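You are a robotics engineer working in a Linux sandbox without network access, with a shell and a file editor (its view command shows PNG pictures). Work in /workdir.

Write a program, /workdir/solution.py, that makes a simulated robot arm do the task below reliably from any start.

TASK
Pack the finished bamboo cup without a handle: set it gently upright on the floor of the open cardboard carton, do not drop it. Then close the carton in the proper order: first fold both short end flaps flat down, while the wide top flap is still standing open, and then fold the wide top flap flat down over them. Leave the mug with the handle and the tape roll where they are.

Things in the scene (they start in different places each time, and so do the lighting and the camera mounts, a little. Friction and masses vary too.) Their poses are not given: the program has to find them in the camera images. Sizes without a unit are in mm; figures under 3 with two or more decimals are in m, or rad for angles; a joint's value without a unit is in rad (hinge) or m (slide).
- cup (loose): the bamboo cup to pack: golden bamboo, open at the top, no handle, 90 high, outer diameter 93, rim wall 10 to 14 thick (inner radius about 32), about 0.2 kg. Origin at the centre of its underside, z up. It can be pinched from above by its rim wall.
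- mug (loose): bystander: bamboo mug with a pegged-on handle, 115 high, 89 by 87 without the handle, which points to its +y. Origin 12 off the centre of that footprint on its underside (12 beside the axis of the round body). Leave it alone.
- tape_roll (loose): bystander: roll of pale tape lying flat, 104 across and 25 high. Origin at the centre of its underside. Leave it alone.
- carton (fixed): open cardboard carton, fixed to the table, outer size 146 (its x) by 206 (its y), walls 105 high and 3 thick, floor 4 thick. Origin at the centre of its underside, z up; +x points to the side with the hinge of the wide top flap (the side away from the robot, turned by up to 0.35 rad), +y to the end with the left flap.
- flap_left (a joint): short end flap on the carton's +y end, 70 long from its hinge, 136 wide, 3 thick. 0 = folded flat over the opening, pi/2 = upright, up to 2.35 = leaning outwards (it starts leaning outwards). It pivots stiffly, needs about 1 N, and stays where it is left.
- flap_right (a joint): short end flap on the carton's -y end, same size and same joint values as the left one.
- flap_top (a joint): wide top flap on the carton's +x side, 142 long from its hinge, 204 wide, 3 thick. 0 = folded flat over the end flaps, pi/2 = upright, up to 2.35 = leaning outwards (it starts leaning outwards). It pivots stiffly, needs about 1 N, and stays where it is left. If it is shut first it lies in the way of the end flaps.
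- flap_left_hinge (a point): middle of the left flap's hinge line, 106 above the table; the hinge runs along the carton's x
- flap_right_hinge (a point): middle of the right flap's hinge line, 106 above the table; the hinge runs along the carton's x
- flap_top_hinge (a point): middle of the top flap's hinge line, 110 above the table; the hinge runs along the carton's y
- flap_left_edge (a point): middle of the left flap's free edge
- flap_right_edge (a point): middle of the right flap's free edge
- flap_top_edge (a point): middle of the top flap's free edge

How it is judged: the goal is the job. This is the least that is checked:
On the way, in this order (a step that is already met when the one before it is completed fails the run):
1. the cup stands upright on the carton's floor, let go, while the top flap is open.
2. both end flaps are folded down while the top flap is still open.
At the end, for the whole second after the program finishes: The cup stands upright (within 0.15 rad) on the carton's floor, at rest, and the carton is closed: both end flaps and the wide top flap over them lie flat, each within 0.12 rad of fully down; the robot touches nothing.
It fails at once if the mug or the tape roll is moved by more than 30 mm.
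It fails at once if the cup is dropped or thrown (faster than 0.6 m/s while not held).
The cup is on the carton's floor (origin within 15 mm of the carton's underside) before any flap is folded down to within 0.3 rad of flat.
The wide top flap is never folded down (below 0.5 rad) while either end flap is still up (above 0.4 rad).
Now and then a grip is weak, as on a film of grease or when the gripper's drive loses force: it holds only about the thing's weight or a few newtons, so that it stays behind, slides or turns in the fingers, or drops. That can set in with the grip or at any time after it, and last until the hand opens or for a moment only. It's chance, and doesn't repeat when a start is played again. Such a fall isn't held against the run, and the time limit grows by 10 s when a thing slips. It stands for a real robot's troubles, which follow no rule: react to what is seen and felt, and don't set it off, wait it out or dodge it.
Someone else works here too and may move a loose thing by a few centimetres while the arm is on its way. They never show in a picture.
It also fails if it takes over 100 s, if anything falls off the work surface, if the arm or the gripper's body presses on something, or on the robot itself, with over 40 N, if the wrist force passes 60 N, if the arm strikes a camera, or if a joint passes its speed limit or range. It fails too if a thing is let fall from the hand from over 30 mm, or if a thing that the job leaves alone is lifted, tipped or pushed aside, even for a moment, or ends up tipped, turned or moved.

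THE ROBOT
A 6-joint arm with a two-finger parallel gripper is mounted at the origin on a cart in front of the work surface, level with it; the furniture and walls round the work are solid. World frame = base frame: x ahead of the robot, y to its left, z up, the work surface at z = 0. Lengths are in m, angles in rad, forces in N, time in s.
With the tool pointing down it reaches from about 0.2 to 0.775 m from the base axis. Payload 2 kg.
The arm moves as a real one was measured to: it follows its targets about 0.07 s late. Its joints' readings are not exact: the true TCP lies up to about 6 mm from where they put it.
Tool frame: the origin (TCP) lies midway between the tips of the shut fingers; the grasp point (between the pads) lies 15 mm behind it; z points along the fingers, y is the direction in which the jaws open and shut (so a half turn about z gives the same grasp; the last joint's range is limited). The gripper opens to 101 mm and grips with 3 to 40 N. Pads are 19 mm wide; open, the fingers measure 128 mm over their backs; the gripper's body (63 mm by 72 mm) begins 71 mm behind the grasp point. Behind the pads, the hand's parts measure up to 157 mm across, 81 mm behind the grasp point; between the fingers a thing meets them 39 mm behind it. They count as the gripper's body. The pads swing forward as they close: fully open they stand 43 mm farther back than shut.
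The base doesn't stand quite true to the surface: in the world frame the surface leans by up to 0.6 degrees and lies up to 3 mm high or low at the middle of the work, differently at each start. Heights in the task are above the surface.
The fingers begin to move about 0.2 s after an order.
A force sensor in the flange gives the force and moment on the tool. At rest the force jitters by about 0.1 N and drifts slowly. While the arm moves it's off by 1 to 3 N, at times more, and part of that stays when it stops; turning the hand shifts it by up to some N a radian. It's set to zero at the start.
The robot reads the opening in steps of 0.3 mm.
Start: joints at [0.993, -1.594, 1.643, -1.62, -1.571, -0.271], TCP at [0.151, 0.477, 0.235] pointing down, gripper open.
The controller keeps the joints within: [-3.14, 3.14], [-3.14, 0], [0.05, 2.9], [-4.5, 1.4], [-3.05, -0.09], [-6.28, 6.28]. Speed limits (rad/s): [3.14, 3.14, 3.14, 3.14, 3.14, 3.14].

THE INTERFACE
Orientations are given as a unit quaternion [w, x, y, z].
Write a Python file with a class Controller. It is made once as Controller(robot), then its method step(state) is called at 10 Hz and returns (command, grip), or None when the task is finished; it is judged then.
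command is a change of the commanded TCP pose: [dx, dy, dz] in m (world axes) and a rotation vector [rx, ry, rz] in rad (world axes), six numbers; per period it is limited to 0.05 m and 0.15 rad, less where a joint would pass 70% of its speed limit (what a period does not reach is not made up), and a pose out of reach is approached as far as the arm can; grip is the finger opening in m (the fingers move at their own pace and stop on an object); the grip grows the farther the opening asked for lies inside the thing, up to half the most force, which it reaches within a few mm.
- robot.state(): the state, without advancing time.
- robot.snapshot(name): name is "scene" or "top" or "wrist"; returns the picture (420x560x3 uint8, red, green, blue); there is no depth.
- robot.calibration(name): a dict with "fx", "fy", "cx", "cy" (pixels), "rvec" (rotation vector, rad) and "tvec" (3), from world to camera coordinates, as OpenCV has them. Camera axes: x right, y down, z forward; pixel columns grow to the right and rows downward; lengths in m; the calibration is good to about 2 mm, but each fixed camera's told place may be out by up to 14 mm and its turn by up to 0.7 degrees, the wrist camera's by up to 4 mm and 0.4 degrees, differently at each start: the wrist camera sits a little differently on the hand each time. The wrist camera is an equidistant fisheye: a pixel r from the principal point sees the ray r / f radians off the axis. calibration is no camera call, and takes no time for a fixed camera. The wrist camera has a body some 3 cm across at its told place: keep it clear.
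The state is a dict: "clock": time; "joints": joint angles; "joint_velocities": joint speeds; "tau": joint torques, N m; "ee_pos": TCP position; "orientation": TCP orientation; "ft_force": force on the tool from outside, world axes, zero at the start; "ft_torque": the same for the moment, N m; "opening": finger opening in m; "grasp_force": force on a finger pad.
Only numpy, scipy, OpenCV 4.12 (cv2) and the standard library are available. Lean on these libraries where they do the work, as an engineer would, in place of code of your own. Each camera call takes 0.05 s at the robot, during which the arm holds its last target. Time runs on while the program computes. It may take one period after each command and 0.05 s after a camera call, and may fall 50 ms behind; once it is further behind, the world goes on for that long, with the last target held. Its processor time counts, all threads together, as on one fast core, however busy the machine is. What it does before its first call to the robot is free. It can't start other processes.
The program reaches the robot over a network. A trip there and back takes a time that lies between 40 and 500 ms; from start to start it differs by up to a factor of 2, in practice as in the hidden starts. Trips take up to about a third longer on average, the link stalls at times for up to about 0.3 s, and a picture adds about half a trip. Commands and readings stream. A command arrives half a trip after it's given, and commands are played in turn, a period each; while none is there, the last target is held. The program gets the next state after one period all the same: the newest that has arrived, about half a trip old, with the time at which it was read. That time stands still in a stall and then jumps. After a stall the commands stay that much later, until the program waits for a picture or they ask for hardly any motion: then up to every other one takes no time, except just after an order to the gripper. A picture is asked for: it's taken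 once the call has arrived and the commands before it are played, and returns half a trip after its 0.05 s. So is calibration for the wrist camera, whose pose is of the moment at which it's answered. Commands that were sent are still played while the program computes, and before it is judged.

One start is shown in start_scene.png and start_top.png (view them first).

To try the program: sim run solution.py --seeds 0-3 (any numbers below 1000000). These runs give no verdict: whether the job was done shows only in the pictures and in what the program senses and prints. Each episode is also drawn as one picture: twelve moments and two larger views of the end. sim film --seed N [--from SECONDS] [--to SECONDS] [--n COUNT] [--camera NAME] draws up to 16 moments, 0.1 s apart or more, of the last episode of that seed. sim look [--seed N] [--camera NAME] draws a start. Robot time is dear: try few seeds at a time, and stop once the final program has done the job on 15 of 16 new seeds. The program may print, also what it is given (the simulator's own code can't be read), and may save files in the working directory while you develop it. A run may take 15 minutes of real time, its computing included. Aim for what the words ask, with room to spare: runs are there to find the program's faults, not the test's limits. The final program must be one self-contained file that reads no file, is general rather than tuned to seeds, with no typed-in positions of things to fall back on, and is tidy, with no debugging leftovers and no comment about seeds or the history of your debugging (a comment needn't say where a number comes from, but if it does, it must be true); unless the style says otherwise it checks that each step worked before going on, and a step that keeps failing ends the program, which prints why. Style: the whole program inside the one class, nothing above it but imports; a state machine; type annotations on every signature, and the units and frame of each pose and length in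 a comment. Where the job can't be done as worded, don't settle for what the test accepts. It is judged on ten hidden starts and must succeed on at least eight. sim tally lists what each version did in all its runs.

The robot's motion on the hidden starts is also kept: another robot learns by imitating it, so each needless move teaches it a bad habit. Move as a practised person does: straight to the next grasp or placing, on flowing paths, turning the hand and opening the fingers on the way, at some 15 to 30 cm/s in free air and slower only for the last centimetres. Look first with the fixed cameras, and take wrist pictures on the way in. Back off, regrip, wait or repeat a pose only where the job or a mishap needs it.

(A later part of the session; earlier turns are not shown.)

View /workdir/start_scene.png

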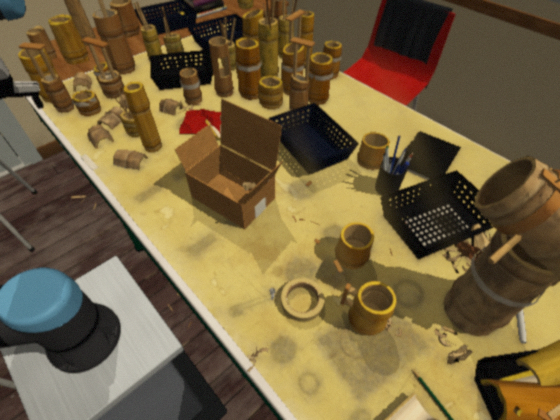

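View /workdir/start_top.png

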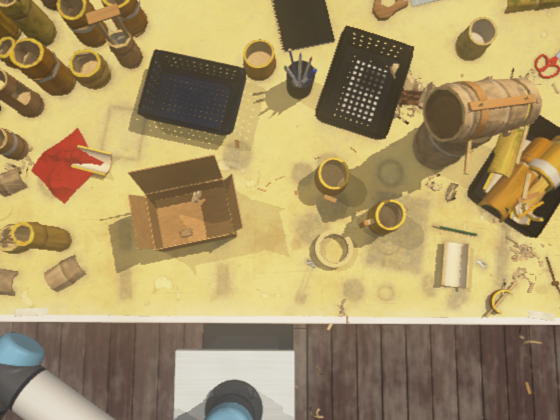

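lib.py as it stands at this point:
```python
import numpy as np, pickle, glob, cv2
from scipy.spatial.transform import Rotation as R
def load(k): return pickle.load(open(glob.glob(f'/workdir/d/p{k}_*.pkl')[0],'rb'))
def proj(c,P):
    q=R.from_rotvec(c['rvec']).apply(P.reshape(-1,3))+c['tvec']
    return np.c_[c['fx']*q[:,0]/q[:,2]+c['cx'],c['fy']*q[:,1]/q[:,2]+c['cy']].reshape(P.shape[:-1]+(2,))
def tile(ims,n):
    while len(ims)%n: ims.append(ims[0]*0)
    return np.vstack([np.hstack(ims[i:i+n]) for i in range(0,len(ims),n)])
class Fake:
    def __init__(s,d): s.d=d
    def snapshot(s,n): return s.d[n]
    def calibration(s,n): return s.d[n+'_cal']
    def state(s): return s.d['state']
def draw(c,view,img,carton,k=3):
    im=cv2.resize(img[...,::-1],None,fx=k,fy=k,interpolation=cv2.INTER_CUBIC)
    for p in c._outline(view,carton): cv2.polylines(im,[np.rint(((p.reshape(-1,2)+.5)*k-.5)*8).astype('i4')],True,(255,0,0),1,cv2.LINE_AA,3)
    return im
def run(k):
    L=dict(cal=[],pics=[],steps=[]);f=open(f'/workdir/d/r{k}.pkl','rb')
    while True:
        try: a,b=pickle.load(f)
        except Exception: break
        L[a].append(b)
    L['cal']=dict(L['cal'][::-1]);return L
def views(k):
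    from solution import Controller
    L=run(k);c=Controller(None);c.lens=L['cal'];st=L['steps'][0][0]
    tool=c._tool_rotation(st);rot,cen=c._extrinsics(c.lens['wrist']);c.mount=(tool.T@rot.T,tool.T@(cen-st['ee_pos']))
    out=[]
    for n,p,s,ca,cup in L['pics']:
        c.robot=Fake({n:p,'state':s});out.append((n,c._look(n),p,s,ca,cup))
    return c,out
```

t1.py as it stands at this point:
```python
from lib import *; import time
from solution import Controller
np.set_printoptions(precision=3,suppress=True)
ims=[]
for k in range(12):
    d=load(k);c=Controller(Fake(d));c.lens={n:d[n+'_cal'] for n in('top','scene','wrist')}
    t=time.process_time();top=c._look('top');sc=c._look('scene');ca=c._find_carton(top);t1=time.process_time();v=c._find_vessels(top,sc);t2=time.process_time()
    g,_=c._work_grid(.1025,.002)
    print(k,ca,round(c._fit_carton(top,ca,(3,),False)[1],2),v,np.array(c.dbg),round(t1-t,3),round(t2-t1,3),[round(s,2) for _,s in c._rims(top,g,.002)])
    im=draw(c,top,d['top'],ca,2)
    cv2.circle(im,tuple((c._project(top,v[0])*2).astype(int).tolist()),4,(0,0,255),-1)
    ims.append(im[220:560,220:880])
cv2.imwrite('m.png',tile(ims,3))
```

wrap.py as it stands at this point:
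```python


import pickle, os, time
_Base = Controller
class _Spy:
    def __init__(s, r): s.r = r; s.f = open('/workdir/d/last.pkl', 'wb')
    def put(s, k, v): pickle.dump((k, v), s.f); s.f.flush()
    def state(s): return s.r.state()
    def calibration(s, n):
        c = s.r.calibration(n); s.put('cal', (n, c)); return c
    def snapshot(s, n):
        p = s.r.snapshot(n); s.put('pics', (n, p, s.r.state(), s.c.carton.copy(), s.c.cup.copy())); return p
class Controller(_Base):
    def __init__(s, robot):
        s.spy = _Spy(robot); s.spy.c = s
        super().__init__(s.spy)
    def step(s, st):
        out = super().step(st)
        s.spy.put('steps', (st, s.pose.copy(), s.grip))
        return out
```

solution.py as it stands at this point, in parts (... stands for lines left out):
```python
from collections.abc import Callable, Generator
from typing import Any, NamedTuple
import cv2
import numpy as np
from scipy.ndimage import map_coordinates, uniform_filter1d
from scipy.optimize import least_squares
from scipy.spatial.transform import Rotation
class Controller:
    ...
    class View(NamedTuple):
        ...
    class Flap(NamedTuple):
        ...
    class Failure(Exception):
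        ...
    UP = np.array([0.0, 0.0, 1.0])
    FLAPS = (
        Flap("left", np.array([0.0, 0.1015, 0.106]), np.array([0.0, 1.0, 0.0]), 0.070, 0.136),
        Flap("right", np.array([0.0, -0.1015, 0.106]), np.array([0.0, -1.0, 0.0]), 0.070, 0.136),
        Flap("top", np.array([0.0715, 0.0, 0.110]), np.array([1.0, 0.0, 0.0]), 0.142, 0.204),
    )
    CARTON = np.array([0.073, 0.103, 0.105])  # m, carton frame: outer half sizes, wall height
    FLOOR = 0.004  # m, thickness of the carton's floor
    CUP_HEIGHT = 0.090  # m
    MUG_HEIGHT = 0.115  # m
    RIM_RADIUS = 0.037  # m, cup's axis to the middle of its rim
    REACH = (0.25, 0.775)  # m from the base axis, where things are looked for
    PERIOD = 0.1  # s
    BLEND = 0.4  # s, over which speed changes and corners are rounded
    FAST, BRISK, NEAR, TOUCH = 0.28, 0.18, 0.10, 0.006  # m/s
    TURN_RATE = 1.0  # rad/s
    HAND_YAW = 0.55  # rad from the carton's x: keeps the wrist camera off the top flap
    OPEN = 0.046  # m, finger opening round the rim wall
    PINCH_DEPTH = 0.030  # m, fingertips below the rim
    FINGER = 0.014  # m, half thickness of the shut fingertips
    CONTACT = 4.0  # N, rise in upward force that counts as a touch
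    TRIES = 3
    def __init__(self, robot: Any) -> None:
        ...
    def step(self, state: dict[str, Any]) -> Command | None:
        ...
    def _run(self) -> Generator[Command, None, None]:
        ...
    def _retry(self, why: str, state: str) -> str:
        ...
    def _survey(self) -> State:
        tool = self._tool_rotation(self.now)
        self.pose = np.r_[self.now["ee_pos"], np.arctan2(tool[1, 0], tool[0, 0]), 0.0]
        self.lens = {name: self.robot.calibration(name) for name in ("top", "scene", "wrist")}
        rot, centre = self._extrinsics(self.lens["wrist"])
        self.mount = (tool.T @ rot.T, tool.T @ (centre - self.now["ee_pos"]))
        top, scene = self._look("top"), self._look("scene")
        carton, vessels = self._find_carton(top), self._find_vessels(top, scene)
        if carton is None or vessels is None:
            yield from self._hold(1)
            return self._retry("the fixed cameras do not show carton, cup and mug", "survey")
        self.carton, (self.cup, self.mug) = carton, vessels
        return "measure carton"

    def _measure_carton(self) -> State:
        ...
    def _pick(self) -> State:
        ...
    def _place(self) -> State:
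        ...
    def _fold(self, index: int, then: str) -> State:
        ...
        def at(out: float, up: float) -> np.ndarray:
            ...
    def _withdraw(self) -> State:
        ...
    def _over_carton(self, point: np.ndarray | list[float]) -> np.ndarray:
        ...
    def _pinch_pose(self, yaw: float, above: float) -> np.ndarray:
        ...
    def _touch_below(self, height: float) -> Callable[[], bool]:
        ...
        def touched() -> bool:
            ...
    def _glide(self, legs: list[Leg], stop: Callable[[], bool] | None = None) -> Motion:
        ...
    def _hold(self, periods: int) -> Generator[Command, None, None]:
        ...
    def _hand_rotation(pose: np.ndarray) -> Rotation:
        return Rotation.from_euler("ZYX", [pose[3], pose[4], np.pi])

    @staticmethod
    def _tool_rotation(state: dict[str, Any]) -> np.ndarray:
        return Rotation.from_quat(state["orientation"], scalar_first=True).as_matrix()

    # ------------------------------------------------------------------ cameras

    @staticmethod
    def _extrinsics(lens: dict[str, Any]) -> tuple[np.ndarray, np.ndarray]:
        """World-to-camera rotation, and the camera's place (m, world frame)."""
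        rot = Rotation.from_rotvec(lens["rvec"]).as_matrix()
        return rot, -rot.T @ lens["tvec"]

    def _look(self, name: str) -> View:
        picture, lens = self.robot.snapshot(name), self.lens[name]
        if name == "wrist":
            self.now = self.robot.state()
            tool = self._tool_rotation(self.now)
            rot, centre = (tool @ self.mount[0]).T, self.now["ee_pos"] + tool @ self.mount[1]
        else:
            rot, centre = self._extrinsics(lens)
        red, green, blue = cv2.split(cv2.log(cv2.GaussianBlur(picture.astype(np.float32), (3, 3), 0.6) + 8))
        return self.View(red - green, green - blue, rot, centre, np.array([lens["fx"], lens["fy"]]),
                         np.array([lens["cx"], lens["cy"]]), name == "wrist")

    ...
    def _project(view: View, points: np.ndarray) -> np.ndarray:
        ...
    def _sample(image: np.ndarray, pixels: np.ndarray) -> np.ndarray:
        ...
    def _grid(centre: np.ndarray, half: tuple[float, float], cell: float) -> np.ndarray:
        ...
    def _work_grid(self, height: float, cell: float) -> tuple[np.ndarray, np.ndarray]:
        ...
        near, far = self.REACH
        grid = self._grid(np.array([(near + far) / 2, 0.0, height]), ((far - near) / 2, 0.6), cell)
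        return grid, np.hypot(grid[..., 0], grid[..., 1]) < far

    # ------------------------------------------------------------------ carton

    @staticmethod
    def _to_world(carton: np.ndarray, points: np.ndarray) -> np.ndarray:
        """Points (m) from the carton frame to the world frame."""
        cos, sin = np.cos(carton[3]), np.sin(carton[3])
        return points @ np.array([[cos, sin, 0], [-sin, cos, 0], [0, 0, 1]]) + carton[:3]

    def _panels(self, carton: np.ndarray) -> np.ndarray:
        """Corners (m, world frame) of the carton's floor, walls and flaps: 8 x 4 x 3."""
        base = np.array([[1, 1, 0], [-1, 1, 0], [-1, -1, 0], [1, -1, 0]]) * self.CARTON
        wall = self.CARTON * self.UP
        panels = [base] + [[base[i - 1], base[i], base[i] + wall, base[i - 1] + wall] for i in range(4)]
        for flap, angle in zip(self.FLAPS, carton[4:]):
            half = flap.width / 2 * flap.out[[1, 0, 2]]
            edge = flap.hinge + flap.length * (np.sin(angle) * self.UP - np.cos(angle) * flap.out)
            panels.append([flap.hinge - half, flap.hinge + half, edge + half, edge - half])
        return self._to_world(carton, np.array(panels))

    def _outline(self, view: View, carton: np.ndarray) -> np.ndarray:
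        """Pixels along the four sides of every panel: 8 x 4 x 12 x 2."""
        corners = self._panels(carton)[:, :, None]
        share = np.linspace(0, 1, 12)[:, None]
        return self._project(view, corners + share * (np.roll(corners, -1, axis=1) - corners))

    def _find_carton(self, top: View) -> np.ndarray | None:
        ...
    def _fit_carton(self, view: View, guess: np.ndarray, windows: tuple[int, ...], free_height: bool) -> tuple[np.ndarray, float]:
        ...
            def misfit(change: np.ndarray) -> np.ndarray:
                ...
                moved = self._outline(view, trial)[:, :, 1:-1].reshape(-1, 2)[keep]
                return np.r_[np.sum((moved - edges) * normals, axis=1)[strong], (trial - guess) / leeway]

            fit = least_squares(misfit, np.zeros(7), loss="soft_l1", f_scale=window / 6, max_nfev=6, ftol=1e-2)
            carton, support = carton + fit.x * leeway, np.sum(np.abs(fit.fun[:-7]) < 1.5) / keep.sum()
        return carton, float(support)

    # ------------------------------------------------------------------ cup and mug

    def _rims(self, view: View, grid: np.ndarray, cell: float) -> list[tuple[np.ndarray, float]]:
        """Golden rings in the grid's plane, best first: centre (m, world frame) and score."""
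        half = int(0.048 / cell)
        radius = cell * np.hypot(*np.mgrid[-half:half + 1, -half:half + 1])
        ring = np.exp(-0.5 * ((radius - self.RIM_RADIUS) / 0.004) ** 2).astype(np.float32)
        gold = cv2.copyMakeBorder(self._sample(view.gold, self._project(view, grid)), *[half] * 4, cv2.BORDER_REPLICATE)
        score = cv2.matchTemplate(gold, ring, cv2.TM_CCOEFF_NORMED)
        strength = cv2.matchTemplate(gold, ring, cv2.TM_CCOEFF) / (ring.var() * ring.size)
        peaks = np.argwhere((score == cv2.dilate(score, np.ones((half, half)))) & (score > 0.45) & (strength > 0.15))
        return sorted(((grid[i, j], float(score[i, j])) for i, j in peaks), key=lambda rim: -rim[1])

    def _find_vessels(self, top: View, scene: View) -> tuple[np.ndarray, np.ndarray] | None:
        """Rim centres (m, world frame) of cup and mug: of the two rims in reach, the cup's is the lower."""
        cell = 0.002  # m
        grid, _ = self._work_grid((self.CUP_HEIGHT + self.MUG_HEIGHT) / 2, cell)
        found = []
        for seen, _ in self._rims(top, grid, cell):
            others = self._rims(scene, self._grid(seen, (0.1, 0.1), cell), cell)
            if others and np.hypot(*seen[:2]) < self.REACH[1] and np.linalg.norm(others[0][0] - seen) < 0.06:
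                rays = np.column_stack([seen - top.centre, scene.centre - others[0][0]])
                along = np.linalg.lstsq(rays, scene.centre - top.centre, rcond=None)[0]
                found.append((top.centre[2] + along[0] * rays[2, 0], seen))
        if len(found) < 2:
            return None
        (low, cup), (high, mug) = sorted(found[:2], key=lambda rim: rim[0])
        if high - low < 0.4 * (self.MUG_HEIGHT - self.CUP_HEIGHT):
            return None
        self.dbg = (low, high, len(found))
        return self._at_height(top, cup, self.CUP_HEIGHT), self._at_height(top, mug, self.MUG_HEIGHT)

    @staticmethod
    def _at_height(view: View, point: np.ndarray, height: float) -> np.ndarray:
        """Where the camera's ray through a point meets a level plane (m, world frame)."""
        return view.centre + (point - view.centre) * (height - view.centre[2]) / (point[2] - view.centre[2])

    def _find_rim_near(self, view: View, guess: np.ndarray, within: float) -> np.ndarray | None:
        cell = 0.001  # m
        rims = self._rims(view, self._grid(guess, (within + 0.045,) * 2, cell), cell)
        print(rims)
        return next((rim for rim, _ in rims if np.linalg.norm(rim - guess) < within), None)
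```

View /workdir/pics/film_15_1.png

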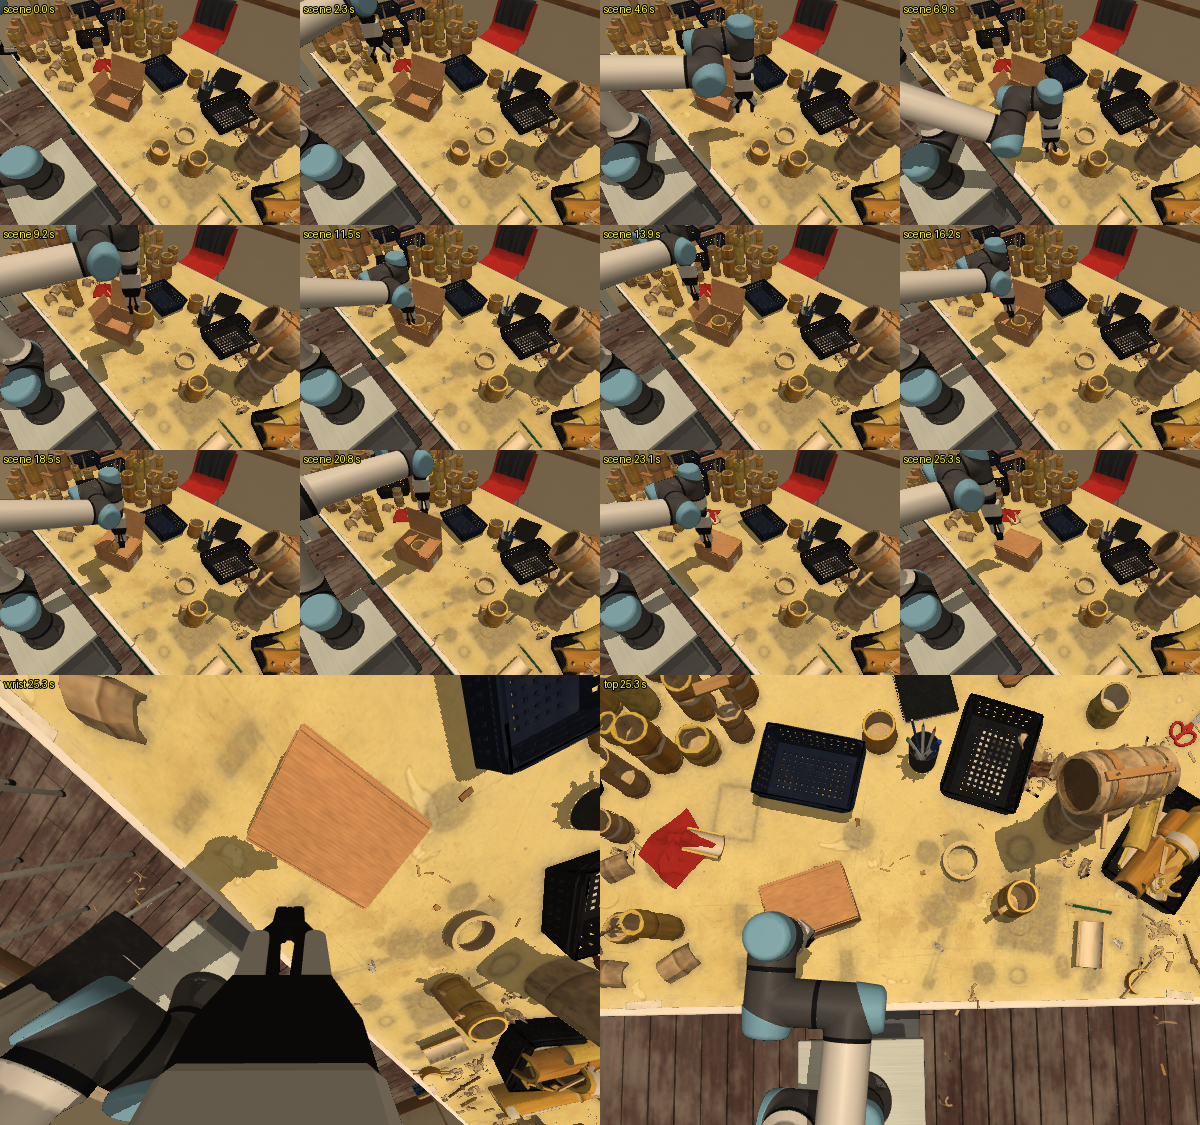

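```bash
cd /workdir; cat > t3.py <<'E'
from lib import *
np.set_printoptions(precision=2,suppress=True,linewidth=200)
ims=[]
for k,idx in ((0,[2,3]),(1,[2,3,4])):
    c,V=views(k);ca=V[-1][4];cup=V[-1][5]
    for i in idx:
        n,v,p,s,_,_=V[i]
        cen=cup if i<4 else ca[:3]+[0,0,.094]
        g=c._grid(cen,(.08,.08),.0004);uv=c._project(v,g)
        go=c._sample(v.gold,uv); go-=np.median(v.gold[:250])
        a=c._sample(p[...,::-1].copy(),uv);cv2.circle(a,(200,200),int(37/.4),(255,0,0),1)
        ims.append(np.vstack([a,cv2.cvtColor(np.clip(go*200+80,0,255).astype('u1'),8)]))
        r=np.hypot(*np.mgrid[-200:201,-200:201])*.4
        print(np.array([np.median(go[(r>=x-.5)&(r<x+.5)]) for x in range(28,48)]))
cv2.imwrite('m.png',np.hstack(ims))
c,V=views(1);ca=V[-1][4].copy();ca[4:]=0
print(c._fit_carton(V[5][1],ca,(8,4,3),True),ca)
E
python3 t3.py
```

View /workdir/m.png

```text
[-0.04 -0.01  0.07  0.19  0.31  0.25  0.17  0.13  0.1   0.09  0.07  0.07  0.07  0.08  0.09  0.1   0.14  0.15  0.19  0.22]
[-0.08 -0.08 -0.08 -0.07 -0.06  0.02  0.23  0.41  0.45  0.46  0.44  0.41  0.37  0.28  0.2   0.12  0.08  0.05  0.02  0.01]
[-0.07 -0.05 -0.01  0.04  0.11  0.2   0.19  0.17  0.16  0.15  0.16  0.18  0.25  0.33  0.4   0.41  0.37  0.35  0.31  0.29]
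[-0.06 -0.06 -0.06 -0.05 -0.05 -0.03  0.01  0.19  0.48  0.63  0.64  0.63  0.53  0.32  0.16  0.08  0.07  0.06  0.05  0.05]
[-0.04 -0.04 -0.04 -0.04 -0.03  0.01  0.15  0.4   0.64  0.65  0.62  0.51  0.37  0.31  0.25  0.23  0.18  0.1   0.08  0.08]
(array([ 0.49,  0.11,  0.01,  0.28,  0.  ,  0.  , -0.02]), 0.9240506329113924) [ 0.49  0.11 -0.    0.28  0.    0.    0.  ]
```

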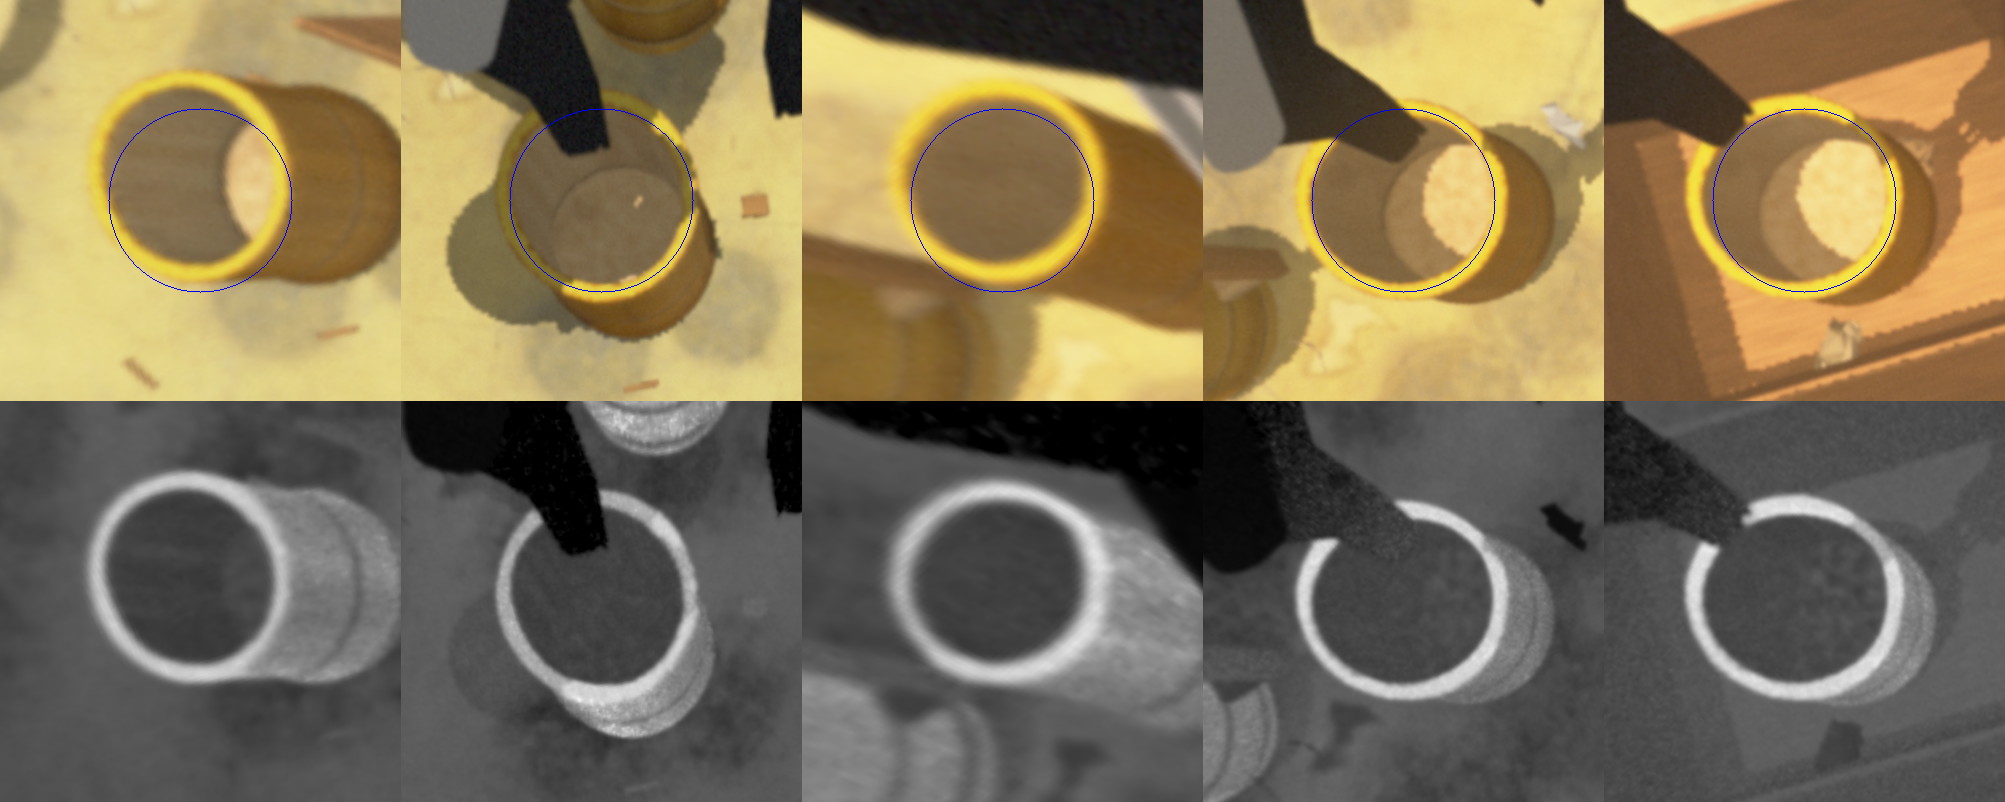

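```bash
cd /workdir; python3 - <<'E'
old=open('solution.py').read()
vision=old[old.index("    # ------------------------------------------------------------------ cameras"):old.index("    # ------------------------------------------------------------------ cup and mug")]
head='''from collections import deque
from collections.abc import Callable, Generator
from typing import Any, NamedTuple

import cv2
import numpy as np
from scipy.ndimage import uniform_filter1d
from scipy.optimize import least_squares
from scipy.spatial.transform import Rotation


class Controller:
    """Packs the bamboo cup into the carton and folds the three flaps shut.

    A state machine: each state is a generator that yields one command per period and
    returns the name of the next state. Lengths are in m, angles in rad, forces in N.

    A hand pose is [x, y, z, yaw, opening]: the TCP in the world frame, the heading of the
    tool's x axis (the wrist camera's side) and the finger opening. The tool points down.
    A carton is [x, y, z, yaw, left, right, top]: its origin and heading in the world frame,
    and the angles of its flaps.
    """

    Command = tuple[np.ndarray, float]  # pose change (m, rad, world axes), opening (m)
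    State = Generator[Command, None, str]
    Motion = Generator[Command, None, bool]
    Leg = tuple[np.ndarray, float]  # hand pose to pass, speed towards it (m/s)

    class View(NamedTuple):
        """A picture as two colour ratios that shadows hardly change, and its camera."""
        warm: np.ndarray  # log(red / green): high on cardboard
        gold: np.ndarray  # log(green / blue): high on bamboo rims
        rot: np.ndarray  # world axes to camera axes
        centre: np.ndarray  # m, world frame
        focal: np.ndarray  # pixels
        principal: np.ndarray  # pixels
        fisheye: bool

    class Flap(NamedTuple):
        """A flap's geometry in the carton frame."""
        name: str
        hinge: np.ndarray  # m, middle of the hinge line
        out: np.ndarray  # level unit vector, away from the opening
        length: float  # m, hinge to free edge
        width: float  # m
        press: float  # m from the hinge, where the fingertips press it home

    class Failure(Exception):
        """A step that cannot be completed; the message says why."""

    UP = np.array([0.0, 0.0, 1.0])
    FLAPS = (
        Flap("left", np.array([0.0, 0.1015, 0.106]), np.array([0.0, 1.0, 0.0]), 0.070, 0.136, 0.063),
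        Flap("right", np.array([0.0, -0.1015, 0.106]), np.array([0.0, -1.0, 0.0]), 0.070, 0.136, 0.063),
        Flap("top", np.array([0.0715, 0.0, 0.110]), np.array([1.0, 0.0, 0.0]), 0.142, 0.204, 0.115),
    )
    FLAP_WIDEST = 2.35  # rad
    FLAP_FACE = 0.0025  # m, TCP above the hinge line when it presses a flap flat
    CARTON = np.array([0.073, 0.103, 0.105])  # m, carton frame: outer half sizes, wall height
    FLOOR = 0.004  # m, thickness of the carton's floor
    CUP_HEIGHT, MUG_HEIGHT = 0.090, 0.115  # m above the surface
    MUG_RADIUS = 0.070  # m from its axis, handle included
    RIM_RADIUS = 0.038  # m from the cup's axis to the middle of its rim
    REACH = (0.25, 0.775)  # m from the base axis, where things are looked for

    # The open hand as balls (m): towards the camera, to the left of that, above the TCP, radius.
    HAND = np.array([[0.0, 0.030, 0.005, 0.012], [0.0, 0.045, 0.050, 0.016], [0.0, -0.045, 0.050, 0.016],
                     [0.0, 0.050, 0.080, 0.020], [0.0, -0.050, 0.080, 0.020], [0.0, 0.0, 0.120, 0.048],
                     [0.087, 0.0, 0.174, 0.025]])
    HAND_YAW = 0.55  # rad from the carton's x: keeps the wrist camera off the top flap
    FINGER = 0.014  # m, half thickness of the shut fingertips
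    OPEN, RELEASE, SHUT = 0.046, 0.036, 0.0  # m, finger openings
    PINCH_DEPTH = 0.030  # m, fingertips below the rim
    CARRY_HEIGHT = 0.260  # m, carton frame: TCP height at which the held cup clears an end flap
    VIEW_POINT = np.array([0.02, 0.0, 0.29])  # m, carton frame: TCP for the wrist picture of the carton

    PERIOD = 0.1  # s
    FAST, BRISK, NEAR, TOUCH = 0.28, 0.20, 0.11, 0.008  # m/s
    TURN_RATE = 1.0  # rad/s
    LEAD = 0.0025  # m that the target may run ahead of the TCP while feeling for a surface
    CONTACT, BUMP = 3.5, 10.0  # N, sudden force that means a touch when creeping, a hit when moving
    TRIES = 4

    def __init__(self, robot: Any) -> None:
        cv2.setNumThreads(1)
        self.robot = robot
        self.now: dict[str, Any] = {}  # newest robot state
        self.forces: deque[np.ndarray] = deque(maxlen=7)  # N, world axes, newest last
        self.pose = np.zeros(5)  # commanded hand pose
        self.lens: dict[str, dict[str, Any]] = {}  # calibration of each camera
        self.mount = (np.eye(3), np.zeros(3))  # wrist camera in the tool frame: axes, place (m)
        self.carton = np.zeros(7)
        self.cup = np.zeros(3)  # m, world frame, centre of the rim
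        self.mug = np.zeros(3)  # m, world frame, centre of the rim
        self.top_error = np.zeros(3)  # m, world axes, to add to what the top camera finds
        self.pinch = (0.0, 0.0)  # opening (m) and pad force (N) as the cup was taken
        self.slipped = False
        self.height_felt = False  # the carton's height is known by touch
        self.failures: dict[str, int] = {}
        self.machine = self._run()

    def step(self, state: dict[str, Any]) -> Command | None:
        if not self.now or state["clock"] > self.now["clock"]:
            self.now = state
            self.forces.append(state["ft_force"])
        return next(self.machine, None)

    # ------------------------------------------------------------------ states

    def _run(self) -> Generator[Command, None, None]:
        states = {
            "survey": self._survey,
            "measure carton": self._measure_carton,
            "approach": self._approach,
            "pinch": self._pinch,
            "carry": self._carry,
            "put back": self._put_back,
            "release": self._release,
            "search": self._search,
            "fold left": lambda: self._fold(0, "fold right"),
            "fold right": lambda: self._fold(1, "fold top"),
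            "fold top": lambda: self._fold(2, "withdraw"),
            "withdraw": self._withdraw,
        }
        name = "survey"
        try:
            self._calibrate()
            while name != "done":
                print(f"{self.now['clock']:5.1f} s  {name}")
                name = yield from states[name]()
            print("done: the cup is packed and the carton is closed")
        except self.Failure as failure:
            print(f"stopped in '{name}': {failure}")

    def _retry(self, why: str, state: str) -> str:
        """Count a mishap and name the state that mends it; give up if it keeps coming."""
        self.failures[why] = self.failures.get(why, 0) + 1
        if self.failures[why] >= self.TRIES:
            raise self.Failure(f"{why} ({self.TRIES} times)")
        print(f"         {why}")
        return state

    def _survey(self) -> State:
        """Find carton, cup and mug with the fixed cameras."""
        top, scene = self._look("top"), self._look("scene")
        carton, vessels = self._find_carton(top), self._find_vessels(top, scene)
        if carton is None or vessels is None:
            yield from self._hold()
            return self._retry("the fixed cameras do not show carton, cup and mug", "survey")
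        self.carton, (self.cup, self.mug) = carton, vessels
        return "measure carton"

    def _measure_carton(self) -> State:
        """Pass over the carton on the way to the cup, and measure it with the wrist camera."""
        yield from self._glide([(self._over_carton(self.VIEW_POINT, self.OPEN), self.FAST)])
        view = self._look("wrist")
        carton, support = self._fit_carton(view, self.carton, (30, 16, 8, 4, 3), True)
        if support < 0.6:
            return self._retry("the carton's outline does not fit the wrist picture", "measure carton")
        self.top_error = carton[:3] - self.carton[:3]
        self.carton, self.cup, self.mug = carton, self.cup + self.top_error, self.mug + self.top_error
        return "approach"

    def _approach(self) -> State:
        """Bring the open fingers just above the cup's wall, and see where the cup stands now."""
        hover = self._pinch_pose(self._clear_yaw(), 0.04)
        hover[:2] -= 0.012 * np.array([np.cos(hover[3]), np.sin(hover[3])])  # shows more of the rim
        legs = [(hover, self.FAST)]
        if np.linalg.norm(hover[:2] - self.pose[:2]) > 0.1:
            legs = self._over_flap(hover, 0.22) + legs
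        yield from self._glide(legs)
        view = self._look("wrist")
        cup, mug = self._rim_near(view, self.cup, 0.07), self._rim_near(view, self.mug, 0.06)
        if cup is None:
            return self._retry("the cup is not under the hand", "search")
        moved = np.linalg.norm(cup - self.cup)
        self.cup, self.mug = cup, self.mug if mug is None else mug
        return "pinch" if moved < 0.05 else self._retry("the cup has been moved", "approach")

    def _pinch(self) -> State:
        """Straddle the cup's wall and shut the fingers on it."""
        yaw = self._clear_yaw()
        legs = [(self._pinch_pose(yaw, 0.025), self.BRISK), (self._pinch_pose(yaw, -self.PINCH_DEPTH), self.NEAR)]
        if (yield from self._glide(legs, self._bumped)):
            yield from self._glide([(self._pinch_pose(yaw, 0.04), self.FAST)])
            return self._retry("the fingers hit something on the way down", "approach")
        yield from self._fingers(self.SHUT, lambda: self.now["opening"] < 0.016)
        yield from self._hold()
        if not self._holding():
            yield from self._let_go()
            return self._retry("the fingers missed the cup's wall", "approach")
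        self.pinch, self.slipped = (self.now["opening"], self.now["grasp_force"]), False
        return "carry"

    def _carry(self) -> State:
        """Lift the cup, take it in over the end flap and set it on the carton's floor."""
        start = self.pose.copy()
        side = self.RIM_RADIUS * np.array([-np.sin(self.HAND_YAW), np.cos(self.HAND_YAW), 0.0])
        above = self._over_carton(side + self.CARRY_HEIGHT * self.UP, self.SHUT)
        seat = self._over_carton(side + (self.FLOOR + self.CUP_HEIGHT - self.PINCH_DEPTH) * self.UP, self.SHUT)
        lift = self._raised(start, above[2] - start[2])
        gate = self._over_carton(side + [-0.005, np.sign(self._to_carton(self.cup)[1]) * 0.15, self.CARRY_HEIGHT], self.SHUT)

        def near(pose: np.ndarray) -> bool:
            return bool(np.linalg.norm(self.pose[:2] - pose[:2]) < 0.003)

        def trouble() -> bool:
            slipped = self._feel_slip()
            return not self._holding() or self._bumped() or (slipped and (near(start) or near(seat)))

        legs = [(lift, self.FAST), (gate, self.FAST), (above, self.FAST), (self._raised(seat, 0.007), self.BRISK)]
        stopped = yield from self._glide(legs, trouble, blend=0.6)
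        if stopped and near(start):
            return self._retry("the cup slips as it is lifted", "put back")
        if not self._holding():
            return self._retry("the cup slipped out of the fingers", "search")
        if stopped and self._bumped() and self.now["ee_pos"][2] > seat[2] + self.PINCH_DEPTH:
            yield from self._glide([(self._raised(self.pose, above[2] - self.pose[2]), self.BRISK),
                                    (lift, self.FAST)])
            return self._retry("the cup hit something on the way", "put back")
        yield from self._set_down(seat)
        return "release"

    def _put_back(self) -> State:
        """Return a cup that is badly held to where it stood, for a new grip."""
        yield from self._hold()
        yield from self._hold()
        if self._holding():
            yield from self._set_down(self._pinch_pose(self.pose[3], -self.PINCH_DEPTH))
        yield from self._let_go()
        return "approach"

    def _release(self) -> State:
        """Open the fingers and see that the cup stands upright in the carton."""
        yield from self._fingers(self.RELEASE, lambda: self.now["opening"] > self.pinch[0] + 0.002)
        packed = self._packed(self._look("wrist"))
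        return "fold left" if packed else self._retry("the cup is not seen standing in the carton", "search")

    def _search(self) -> State:
        """Look for a lost cup: first in the carton, then on the table."""
        viewpoint = self._over_carton(self.VIEW_POINT, self.OPEN)
        rise = self._raised(self.pose, viewpoint[2] - self.pose[2])
        yield from self._glide([(rise, self.FAST), (viewpoint, self.FAST)])
        view = self._look("wrist")
        carton, support = self._fit_carton(view, self.carton, (30, 16, 8, 4, 3), False)
        if support > 0.6:
            self.carton[4:] = carton[4:]
        if self._packed(view):
            return "fold left"
        yield from self._glide([(self._over_carton(self.VIEW_POINT + [-0.05, 0.2, 0.0], self.OPEN), self.FAST)])
        vessels = self._find_vessels(self._look("top"), self._look("scene"))
        if vessels is None:
            raise self.Failure("the cup stands upright neither in the carton nor on the table")
        self.cup, self.mug = (rim + self.top_error for rim in vessels)
        return "approach"

    def _fold(self, index: int, then: str) -> State:
        """Reach behind a flap, sweep it over with the shut fingertips and press it home."""
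        flap = self.FLAPS[index]
        why = f"the {flap.name} flap is not felt lying flat"

        def at(out: float, up: float) -> np.ndarray:
            """Hand pose `out` (m) outside and `up` (m) above the middle of the hinge."""
            return self._over_carton(flap.hinge + out * flap.out + up * self.UP, self.SHUT)

        angle = self.carton[4 + index]
        edge_out, edge_up = -flap.length * np.cos(angle), flap.length * np.sin(angle)
        over = (flap.length if self.failures else edge_up) + 0.025
        behind = max(edge_out, 0.0) + self.FINGER + 0.02
        radius = flap.press - 0.010
        clear = at(0.0, 0.03)[2] if self.pose[4] > 0 else self.pose[2] + 0.02
        legs = [(self._raised(self.pose, max(clear - self.pose[2], 0.0)), self.FAST),
                (at(-0.035, over), self.FAST), (at(behind, over), self.FAST), (at(behind, edge_up - 0.025), self.BRISK)]
        legs += [(at(self.FINGER - radius * np.cos(a), radius * np.sin(a)), self.BRISK) for a in np.linspace(1.7, 0.5, 5)]
        flat = at(-flap.press, self.FLAP_FACE)
        legs.append((self._raised(flat, 0.003 if self.height_felt else 0.006), self.BRISK))
        yield from self._glide(legs[:1] + legs[1:], self._bumped)
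        touched = yield from self._touch_down(flat[2] - 0.007)
        if not touched or np.linalg.norm(self.pose[:3] - flat[:3]) > 0.008:
            self.carton[4 + index] = self.FLAP_WIDEST
            return self._retry(why, f"fold {flap.name}")
        self.carton[2] += self.pose[2] - flat[2]
        self.carton[4 + index], self.height_felt = 0.0, True
        return then

    def _withdraw(self) -> State:
        """Lift clear and see that the carton is closed."""
        yield from self._glide([(self._over_carton(np.array([-0.06, 0.0, 0.21]), self.SHUT), self.FAST)])
        carton, support = self._fit_carton(self._look("wrist"), self.carton, (16, 8, 4, 3), False)
        if support < 0.5 or carton[6] > 0.12:
            self.carton[6] = self.FLAP_WIDEST
            return self._retry("the carton is not seen closed", "fold top")
        return "done"

    # ------------------------------------------------------------------ poses

    def _over_carton(self, point: np.ndarray, opening: float) -> np.ndarray:
        """Hand pose with the TCP at a point (m) of the carton frame."""
        return np.r_[self._to_world(self.carton, point), self.carton[3] + self.HAND_YAW, opening]

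    def _over_flap(self, goal: np.ndarray, height: float) -> list[Leg]:
        """The leg that takes the hand out over the end flap, `height` (m, carton frame) up, towards a pose."""
        gate = self._over_carton(np.array([0.0, np.sign(self._to_carton(goal[:3])[1]) * 0.15, height]), goal[4])
        gate[3] = (self.pose[3] + goal[3]) / 2
        return [(gate, self.FAST)]

    def _pinch_pose(self, yaw: float, above: float) -> np.ndarray:
        """Open hand astride the cup's wall, with the TCP `above` (m) over the rim."""
        offset = [-self.RIM_RADIUS * np.sin(yaw), self.RIM_RADIUS * np.cos(yaw), above]
        return np.r_[self.cup + offset, yaw, self.OPEN]

    @staticmethod
    def _raised(pose: np.ndarray, rise: float) -> np.ndarray:
        """A hand pose moved up by `rise` (m)."""
        return pose + [0.0, 0.0, rise, 0.0, 0.0]

    def _clear_yaw(self) -> float:
        """The heading nearest to the present one at which the hand comes down clear of mug and carton."""
        edges = self._panel_edges(self.carton).reshape(-1, 3)
        things = np.vstack([np.c_[edges, np.zeros(len(edges))], np.r_[self.mug, self.MUG_RADIUS]])  # m: place, radius

        def cost(yaw: float) -> float:
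            balls = self._to_world(self._pinch_pose(yaw, -self.PINCH_DEPTH), self.HAND[:, :3])
            apart = balls[:, None] - things[:, :3]
            apart[..., 2] = np.maximum(apart[..., 2], 0.0)
            gap = np.min(np.linalg.norm(apart, axis=2) - self.HAND[:, 3:] - things[:, 3])
            return abs(yaw - self.pose[3]) + 150 * max(0.018 - gap, 0.0)

        return min(self.pose[3] + np.linspace(-3.0, 3.0, 31), key=cost)

    # ------------------------------------------------------------------ motion and touch

    def _command(self, pose: np.ndarray) -> Command:
        change, self.pose = pose - self.pose, pose
        return np.r_[change[:3], 0.0, 0.0, change[3]], float(pose[4])

    def _hold(self) -> Generator[Command, None, None]:
        yield self._command(self.pose)

    def _glide(self, legs: list[Leg], stop: Callable[[], bool] = lambda: False, blend: float = 0.4) -> Motion:
        """Follow the legs in one path, rounded over `blend` seconds; True if `stop` ended it early."""
        poses = np.array([self.pose] + [pose for pose, _ in legs])
        steps = np.diff(poses, axis=0)
        spans = np.maximum(np.linalg.norm(steps[:, :3], axis=1) / [speed for _, speed in legs],
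                           np.abs(steps[:, 3]) / self.TURN_RATE)
        knots = np.r_[0.0, np.cumsum(spans + 1e-6)]
        periods = int(np.ceil((knots[-1] + blend) / self.PERIOD))
        times = np.linspace(-blend / 2, knots[-1] + blend / 2, 10 * periods + 1)
        path = np.column_stack([np.interp(times, knots, column) for column in poses.T])
        path = uniform_filter1d(path, int(blend / (times[1] - times[0])), axis=0, mode="nearest")
        path[-1] = poses[-1]
        for pose in path[10::10]:
            if stop():
                return True
            yield self._command(pose)
        return False

    def _touch_down(self, lowest: float) -> Motion:
        """Creep down to a surface and ease off it; False if none is met above `lowest` (m, world z)."""
        deadline = self.now["clock"] + 8.0
        while self._force_jump()[2] < self.CONTACT and not self._bumped():
            height = self.now["ee_pos"][2]
            if height < lowest + 0.0005 or self.now["clock"] > deadline:
                return False
            target = max(self.pose[2] - self.TOUCH * self.PERIOD, height - self.LEAD, lowest)
            yield self._command(self._raised(self.pose, min(target - self.pose[2], 0.0)))
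        yield self._command(np.r_[self.now["ee_pos"] + 0.0004 * self.UP, self.pose[3:]])
        return True

    def _set_down(self, seat: np.ndarray) -> Motion:
        """Lower the cup until it stands; `seat` is the hand pose for that if it has not slid."""
        if self.slipped and self.pose[2] > seat[2] + self.PINCH_DEPTH:
            hanging = np.r_[seat[:2], seat[2] + self.PINCH_DEPTH, self.pose[3:]]
            yield from self._glide([(hanging, self.BRISK)], self._bumped)
        return (yield from self._touch_down(seat[2] - 0.008))

    def _fingers(self, opening: float, done: Callable[[], bool]) -> Generator[Command, None, None]:
        """Order an opening (m) and hold still until `done`, for 1.5 s at most."""
        for _ in range(15):
            yield self._command(np.r_[self.pose[:4], opening])
            if done():
                return

    def _let_go(self) -> Generator[Command, None, None]:
        """Open the fingers, before the hand moves if they are still on the cup's wall."""
        yield from self._fingers(self.OPEN, lambda: not self._holding() or self.now["opening"] > 0.02)

    def _force_jump(self) -> np.ndarray:
        """The newest force less the recent ones (N, world axes), which takes out the sensor's offset."""
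        return self.forces[-1] - np.median(self.forces, axis=0)

    def _bumped(self) -> bool:
        return bool(np.linalg.norm(self._force_jump()) > self.BUMP)

    def _holding(self) -> bool:
        return self.now["opening"] > 0.003 and self.now["grasp_force"] > 0.1

    def _feel_slip(self) -> bool:
        """Whether the cup has moved in the fingers: its wall tapers, so that changes the opening."""
        opening, force = self.pinch
        self.slipped |= abs(self.now["opening"] - opening) > 0.0005 or self.now["grasp_force"] < 0.6 * force
        return self.slipped

'''
vision=vision.replace('''    def _look(self''','''    def _calibrate(self) -> None:
        """Read the start pose and the cameras, and keep the wrist camera's pose on the hand."""
        tool = self._tool_rotation()
        self.pose = np.r_[self.now["ee_pos"], np.arctan2(tool[1, 0], tool[0, 0]), self.now["opening"]]
        self.lens = {name: self.robot.calibration(name) for name in ("top", "scene", "wrist")}
        rot, centre = self._extrinsics(self.lens["wrist"])
        self.mount = (tool.T @ rot.T, tool.T @ (centre - self.now["ee_pos"]))

    def _tool_rotation(self) -> np.ndarray:
        return Rotation.from_quat(self.now["orientation"], scalar_first=True).as_matrix()

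    def _look(self''').replace("self._tool_rotation(self.now)","self._tool_rotation()")
vision=vision.replace('''    def _to_world(carton: np.ndarray, points: np.ndarray) -> np.ndarray:
        """Points (m) from the carton frame to the world frame."""
        cos, sin = np.cos(carton[3]), np.sin(carton[3])
        return points @ np.array([[cos, sin, 0], [-sin, cos, 0], [0, 0, 1]]) + carton[:3]

    def _panels(self, carton: np.ndarray) -> np.ndarray:
        """Corners (m, world frame) of the carton's floor, walls and flaps: 8 x 4 x 3."""
''','''    def _to_world(frame: np.ndarray, points: np.ndarray) -> np.ndarray:
        """Points (m) from a level frame [x, y, z, yaw, ...] to the world frame."""
        cos, sin = np.cos(frame[3]), np.sin(frame[3])
        return points @ np.array([[cos, sin, 0], [-sin, cos, 0], [0, 0, 1]]) + frame[:3]

    def _to_carton(self, point: np.ndarray) -> np.ndarray:
        """A point (m) from the world frame to the carton frame."""
        return Rotation.from_euler("z", -self.carton[3]).apply(point - self.carton[:3])

    def _panel_edges(self, carton: np.ndarray) -> np.ndarray:
        """Points (m, world frame) along the four sides of floor, walls and flaps: 8 x 4 x 12 x 3."""
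''').replace('''        return self._to_world(carton, np.array(panels))

    def _outline(self, view: View, carton: np.ndarray) -> np.ndarray:
        """Pixels along the four sides of every panel: 8 x 4 x 12 x 2."""
        corners = self._panels(carton)[:, :, None]
        share = np.linspace(0, 1, 12)[:, None]
        return self._project(view, corners + share * (np.roll(corners, -1, axis=1) - corners))
''','''        corners = self._to_world(carton, np.array(panels))[:, :, None]
        return corners + np.linspace(0, 1, 12)[:, None] * (np.roll(corners, -1, axis=1) - corners)

    def _outline(self, view: View, carton: np.ndarray) -> np.ndarray:
        """The panels' edges in pixels."""
        return self._project(view, self._panel_edges(carton))
''')
tail='''    # ------------------------------------------------------------------ cup and mug

    def _rims(self, view: View, grid: np.ndarray, cell: float) -> list[tuple[np.ndarray, float]]:
        """Golden rings with a pale inside in the grid's plane, best first: centre (m, world frame), score."""
        half = int(0.046 / cell)
        radius = cell * np.hypot(*np.mgrid[-half:half + 1, -half:half + 1])
        ring = np.exp(-0.5 * ((radius - self.RIM_RADIUS) / 0.0025) ** 2)
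        inside = (radius > 0.018) & (radius < 0.030)
        gold = self._sample(view.gold, self._project(view, grid))
        gold = np.clip((gold - np.percentile(gold, 60) - 0.05) / 0.3, 0, 1)
        score = cv2.filter2D(gold, -1, ring / ring.sum() - 2 * inside / inside.sum(), borderType=cv2.BORDER_CONSTANT)
        peaks = np.argwhere((score == cv2.dilate(score, np.ones((half, half)))) & (score > self.RIM_SCORE))
        return sorted(((grid[i, j], float(score[i, j])) for i, j in peaks), key=lambda rim: -rim[1])

    def _rim_near(self, view: View, guess: np.ndarray, within: float) -> np.ndarray | None:
        """Centre (m, world frame) of the best rim at the guess's height and `within` (m) of it."""
        cell = 0.001  # m
        rims = self._rims(view, self._grid(guess, (within + 0.046,) * 2, cell), cell)
        return next((rim for rim, _ in rims if np.linalg.norm(rim - guess) < within), None)

    def _packed(self, view: View) -> bool:
        """Whether a level rim is seen at the height of a cup that stands in the carton."""
        rim = self._rim_near(view, self.carton[:3] + (self.FLOOR + self.CUP_HEIGHT) * self.UP, 0.07)
        return rim is not None

    def _find_vessels(self, top: View, scene: View) -> tuple[np.ndarray, np.ndarray] | None:
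        """Rim centres (m, world frame) of cup and mug: of the two rims in reach, the cup's is the lower."""
        cell = 0.002  # m
        grid, _ = self._work_grid((self.CUP_HEIGHT + self.MUG_HEIGHT) / 2, cell)
        found = []
        for rim, _ in self._rims(top, grid, cell):
            other = self._rim_near(scene, rim, 0.06) if np.hypot(*rim[:2]) < self.REACH[1] else None
            if other is not None:
                rays = np.column_stack([rim - top.centre, scene.centre - other])
                along = np.linalg.lstsq(rays, scene.centre - top.centre, rcond=None)[0]
                found.append((top.centre[2] + along[0] * rays[2, 0], rim))
        if len(found) < 2:
            return None
        (low, cup), (high, mug) = sorted(found[:2], key=lambda entry: entry[0])
        if high - low < 0.3 * (self.MUG_HEIGHT - self.CUP_HEIGHT):
            return None
        return self._at_height(top, cup, self.CUP_HEIGHT), self._at_height(top, mug, self.MUG_HEIGHT)

    @staticmethod
    def _at_height(view: View, point: np.ndarray, height: float) -> np.ndarray:
        """Where the camera's ray through a point meets a level plane (m, world frame)."""
        return view.centre + (point - view.centre) * (height - view.centre[2]) / (point[2] - view.centre[2])
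'''
head=head.replace("    REACH =","    RIM_SCORE = 0.3  # least share of a rim that must be seen\n    REACH =")
open('solution.py','w').write(head+vision+tail)
s=open('lib.py').read().replace("tool=c._tool_rotation(st)","c.now=st;tool=c._tool_rotation()");open('lib.py','w').write(s)
s=open('t1.py').read().replace("np.array(c.dbg),","").replace("for _,s in c._rims(top,g,.002)])","for _,s in c._rims(top,g,.002)],[round(s,2) for _,s in c._rims(sc,g,.002)])");open('t1.py','w').write(s)
s=open('wrap.py').read().replace("s.pose.copy(), s.grip","s.pose.copy(), s.pose[4]")
s+='''    def _rims(s, v, g, cell):
        r = super()._rims(v, g, cell)
        if v.fisheye: print('           rims', [((1e3*(a-g.mean((0,1))))[:2].round().tolist(), round(b,2)) for a,b in r])
        return r
    def _fit_carton(s, v, g, w, f):
        r = super()._fit_carton(v, g, w, f)
        if v.fisheye: print('           fit', r[0].round(3), (r[0]-g).round(3), round(r[1],2))
        return r
    def _touch_down(s, lo):
        t0=s.now['clock']; z0=s.pose[2]
        r = yield from super()._touch_down(lo)
        print('           touch', r, 'creep mm %.1f in %.1f s' % (1e3*(z0-s.pose[2]), s.now['clock']-t0))
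        return r
    def _clear_yaw(s):
        y = super()._clear_yaw()
        if abs(y-s.pose[3])>.01: print('           yaw change %.2f' % (y-s.pose[3]))
        return y
'''
open('wrap.py','w').write(s)
E
python3 t1.py; python3 -c "
from lib import *
for k in (0,1):
  c,V=views(k)
  for i,cen in ((3,V[-1][5]),(4,V[-1][4][:3]+[0,0,.094])): print([((a-cen).round(3),round(b,2)) for a,b in c._rims(V[i][1],c._grid(cen,(.11,.11),.001),.001)])
"
```

```text
0 [ 0.509  0.044 -0.    -0.337  2.143  1.931  1.847] 0.86 (array([ 0.606, -0.233,  0.09 ]), array([ 0.457, -0.223,  0.115])) 0.105 0.163 [0.84, 0.79] [0.86, 0.83, 0.33]
1 [ 0.483  0.131 -0.     0.315  1.902  1.917  1.931] 0.99 (array([ 0.423, -0.233,  0.09 ]), array([ 0.485, -0.379,  0.115])) 0.252 0.168 [0.85, 0.69] [0.91, 0.79]
2 [ 0.482  0.051 -0.    -0.281  2.215  2.012  1.783] 0.96 (array([ 0.6  , -0.241,  0.09 ]), array([ 0.497, -0.385,  0.115])) 0.117 0.139 [0.85, 0.77] [0.91, 0.73]
3 [ 0.456  0.032 -0.     0.06   2.147  2.158  1.803] 1.0 (array([ 0.497, -0.407,  0.09 ]), array([ 0.609, -0.286,  0.115])) 0.127 0.114 [0.84, 0.77] [0.87, 0.66]
4 [ 0.517  0.066 -0.    -0.279  2.42   1.762  1.871] 0.78 (array([ 0.433, -0.248,  0.09 ]), array([ 0.481, -0.391,  0.115])) 0.114 0.178 [0.88, 0.73] [0.91, 0.82]
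5 [ 0.516  0.1   -0.    -0.175  1.978  2.152  1.726] 0.83 (array([ 0.576, -0.229,  0.09 ]), array([ 0.407, -0.253,  0.115])) 0.115 0.209 [0.86, 0.73] [0.93, 0.73]
6 [ 0.493  0.051 -0.    -0.088  1.908  2.29   1.854] 0.97 (array([ 0.608, -0.27 ,  0.09 ]), array([ 0.491, -0.379,  0.115])) 0.12 0.137 [0.8, 0.71] [0.89, 0.83]
7 [ 0.502  0.108 -0.    -0.183  2.129  2.304  1.772] 0.94 (array([ 0.493, -0.401,  0.09 ]), array([ 0.603, -0.252,  0.115])) 0.109 0.165 [0.84, 0.78] [0.89, 0.62]
8 [ 0.48   0.111 -0.     0.196  2.128  2.089  1.886] 0.89 (array([ 0.582, -0.258,  0.09 ]), array([ 0.475, -0.419,  0.115])) 0.085 0.215 [0.89, 0.79] [0.9, 0.81]
9 [ 0.536  0.055 -0.     0.184  2.139  1.934  1.928] 1.0 (array([ 0.461, -0.227,  0.09 ]), array([ 0.59 , -0.237,  0.115])) 0.074 0.185 [0.86, 0.75] [0.94, 0.7, 0.35, 0.31]
10 [ 0.526  0.045 -0.    -0.251  1.88   2.261  1.806] 0.98 (array([ 0.594, -0.225,  0.09 ]), array([ 0.491, -0.389,  0.115])) 0.115 0.228 [0.8, 0.68] [0.88, 0.87]
11 [ 0.443  0.07  -0.    -0.327  2.186  2.091  1.998] 0.98 (array([ 0.49 , -0.407,  0.09 ]), array([ 0.409, -0.242,  0.115])) 0.118 0.215 [0.87, 0.79] [0.88, 0.71]
[(array([-0.001, -0.001,  0.   ]), 0.68)]
[]
[(array([0., 0., 0.]), 0.71)]
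[(array([-0.001, -0.003,  0.   ]), 0.77)]
```

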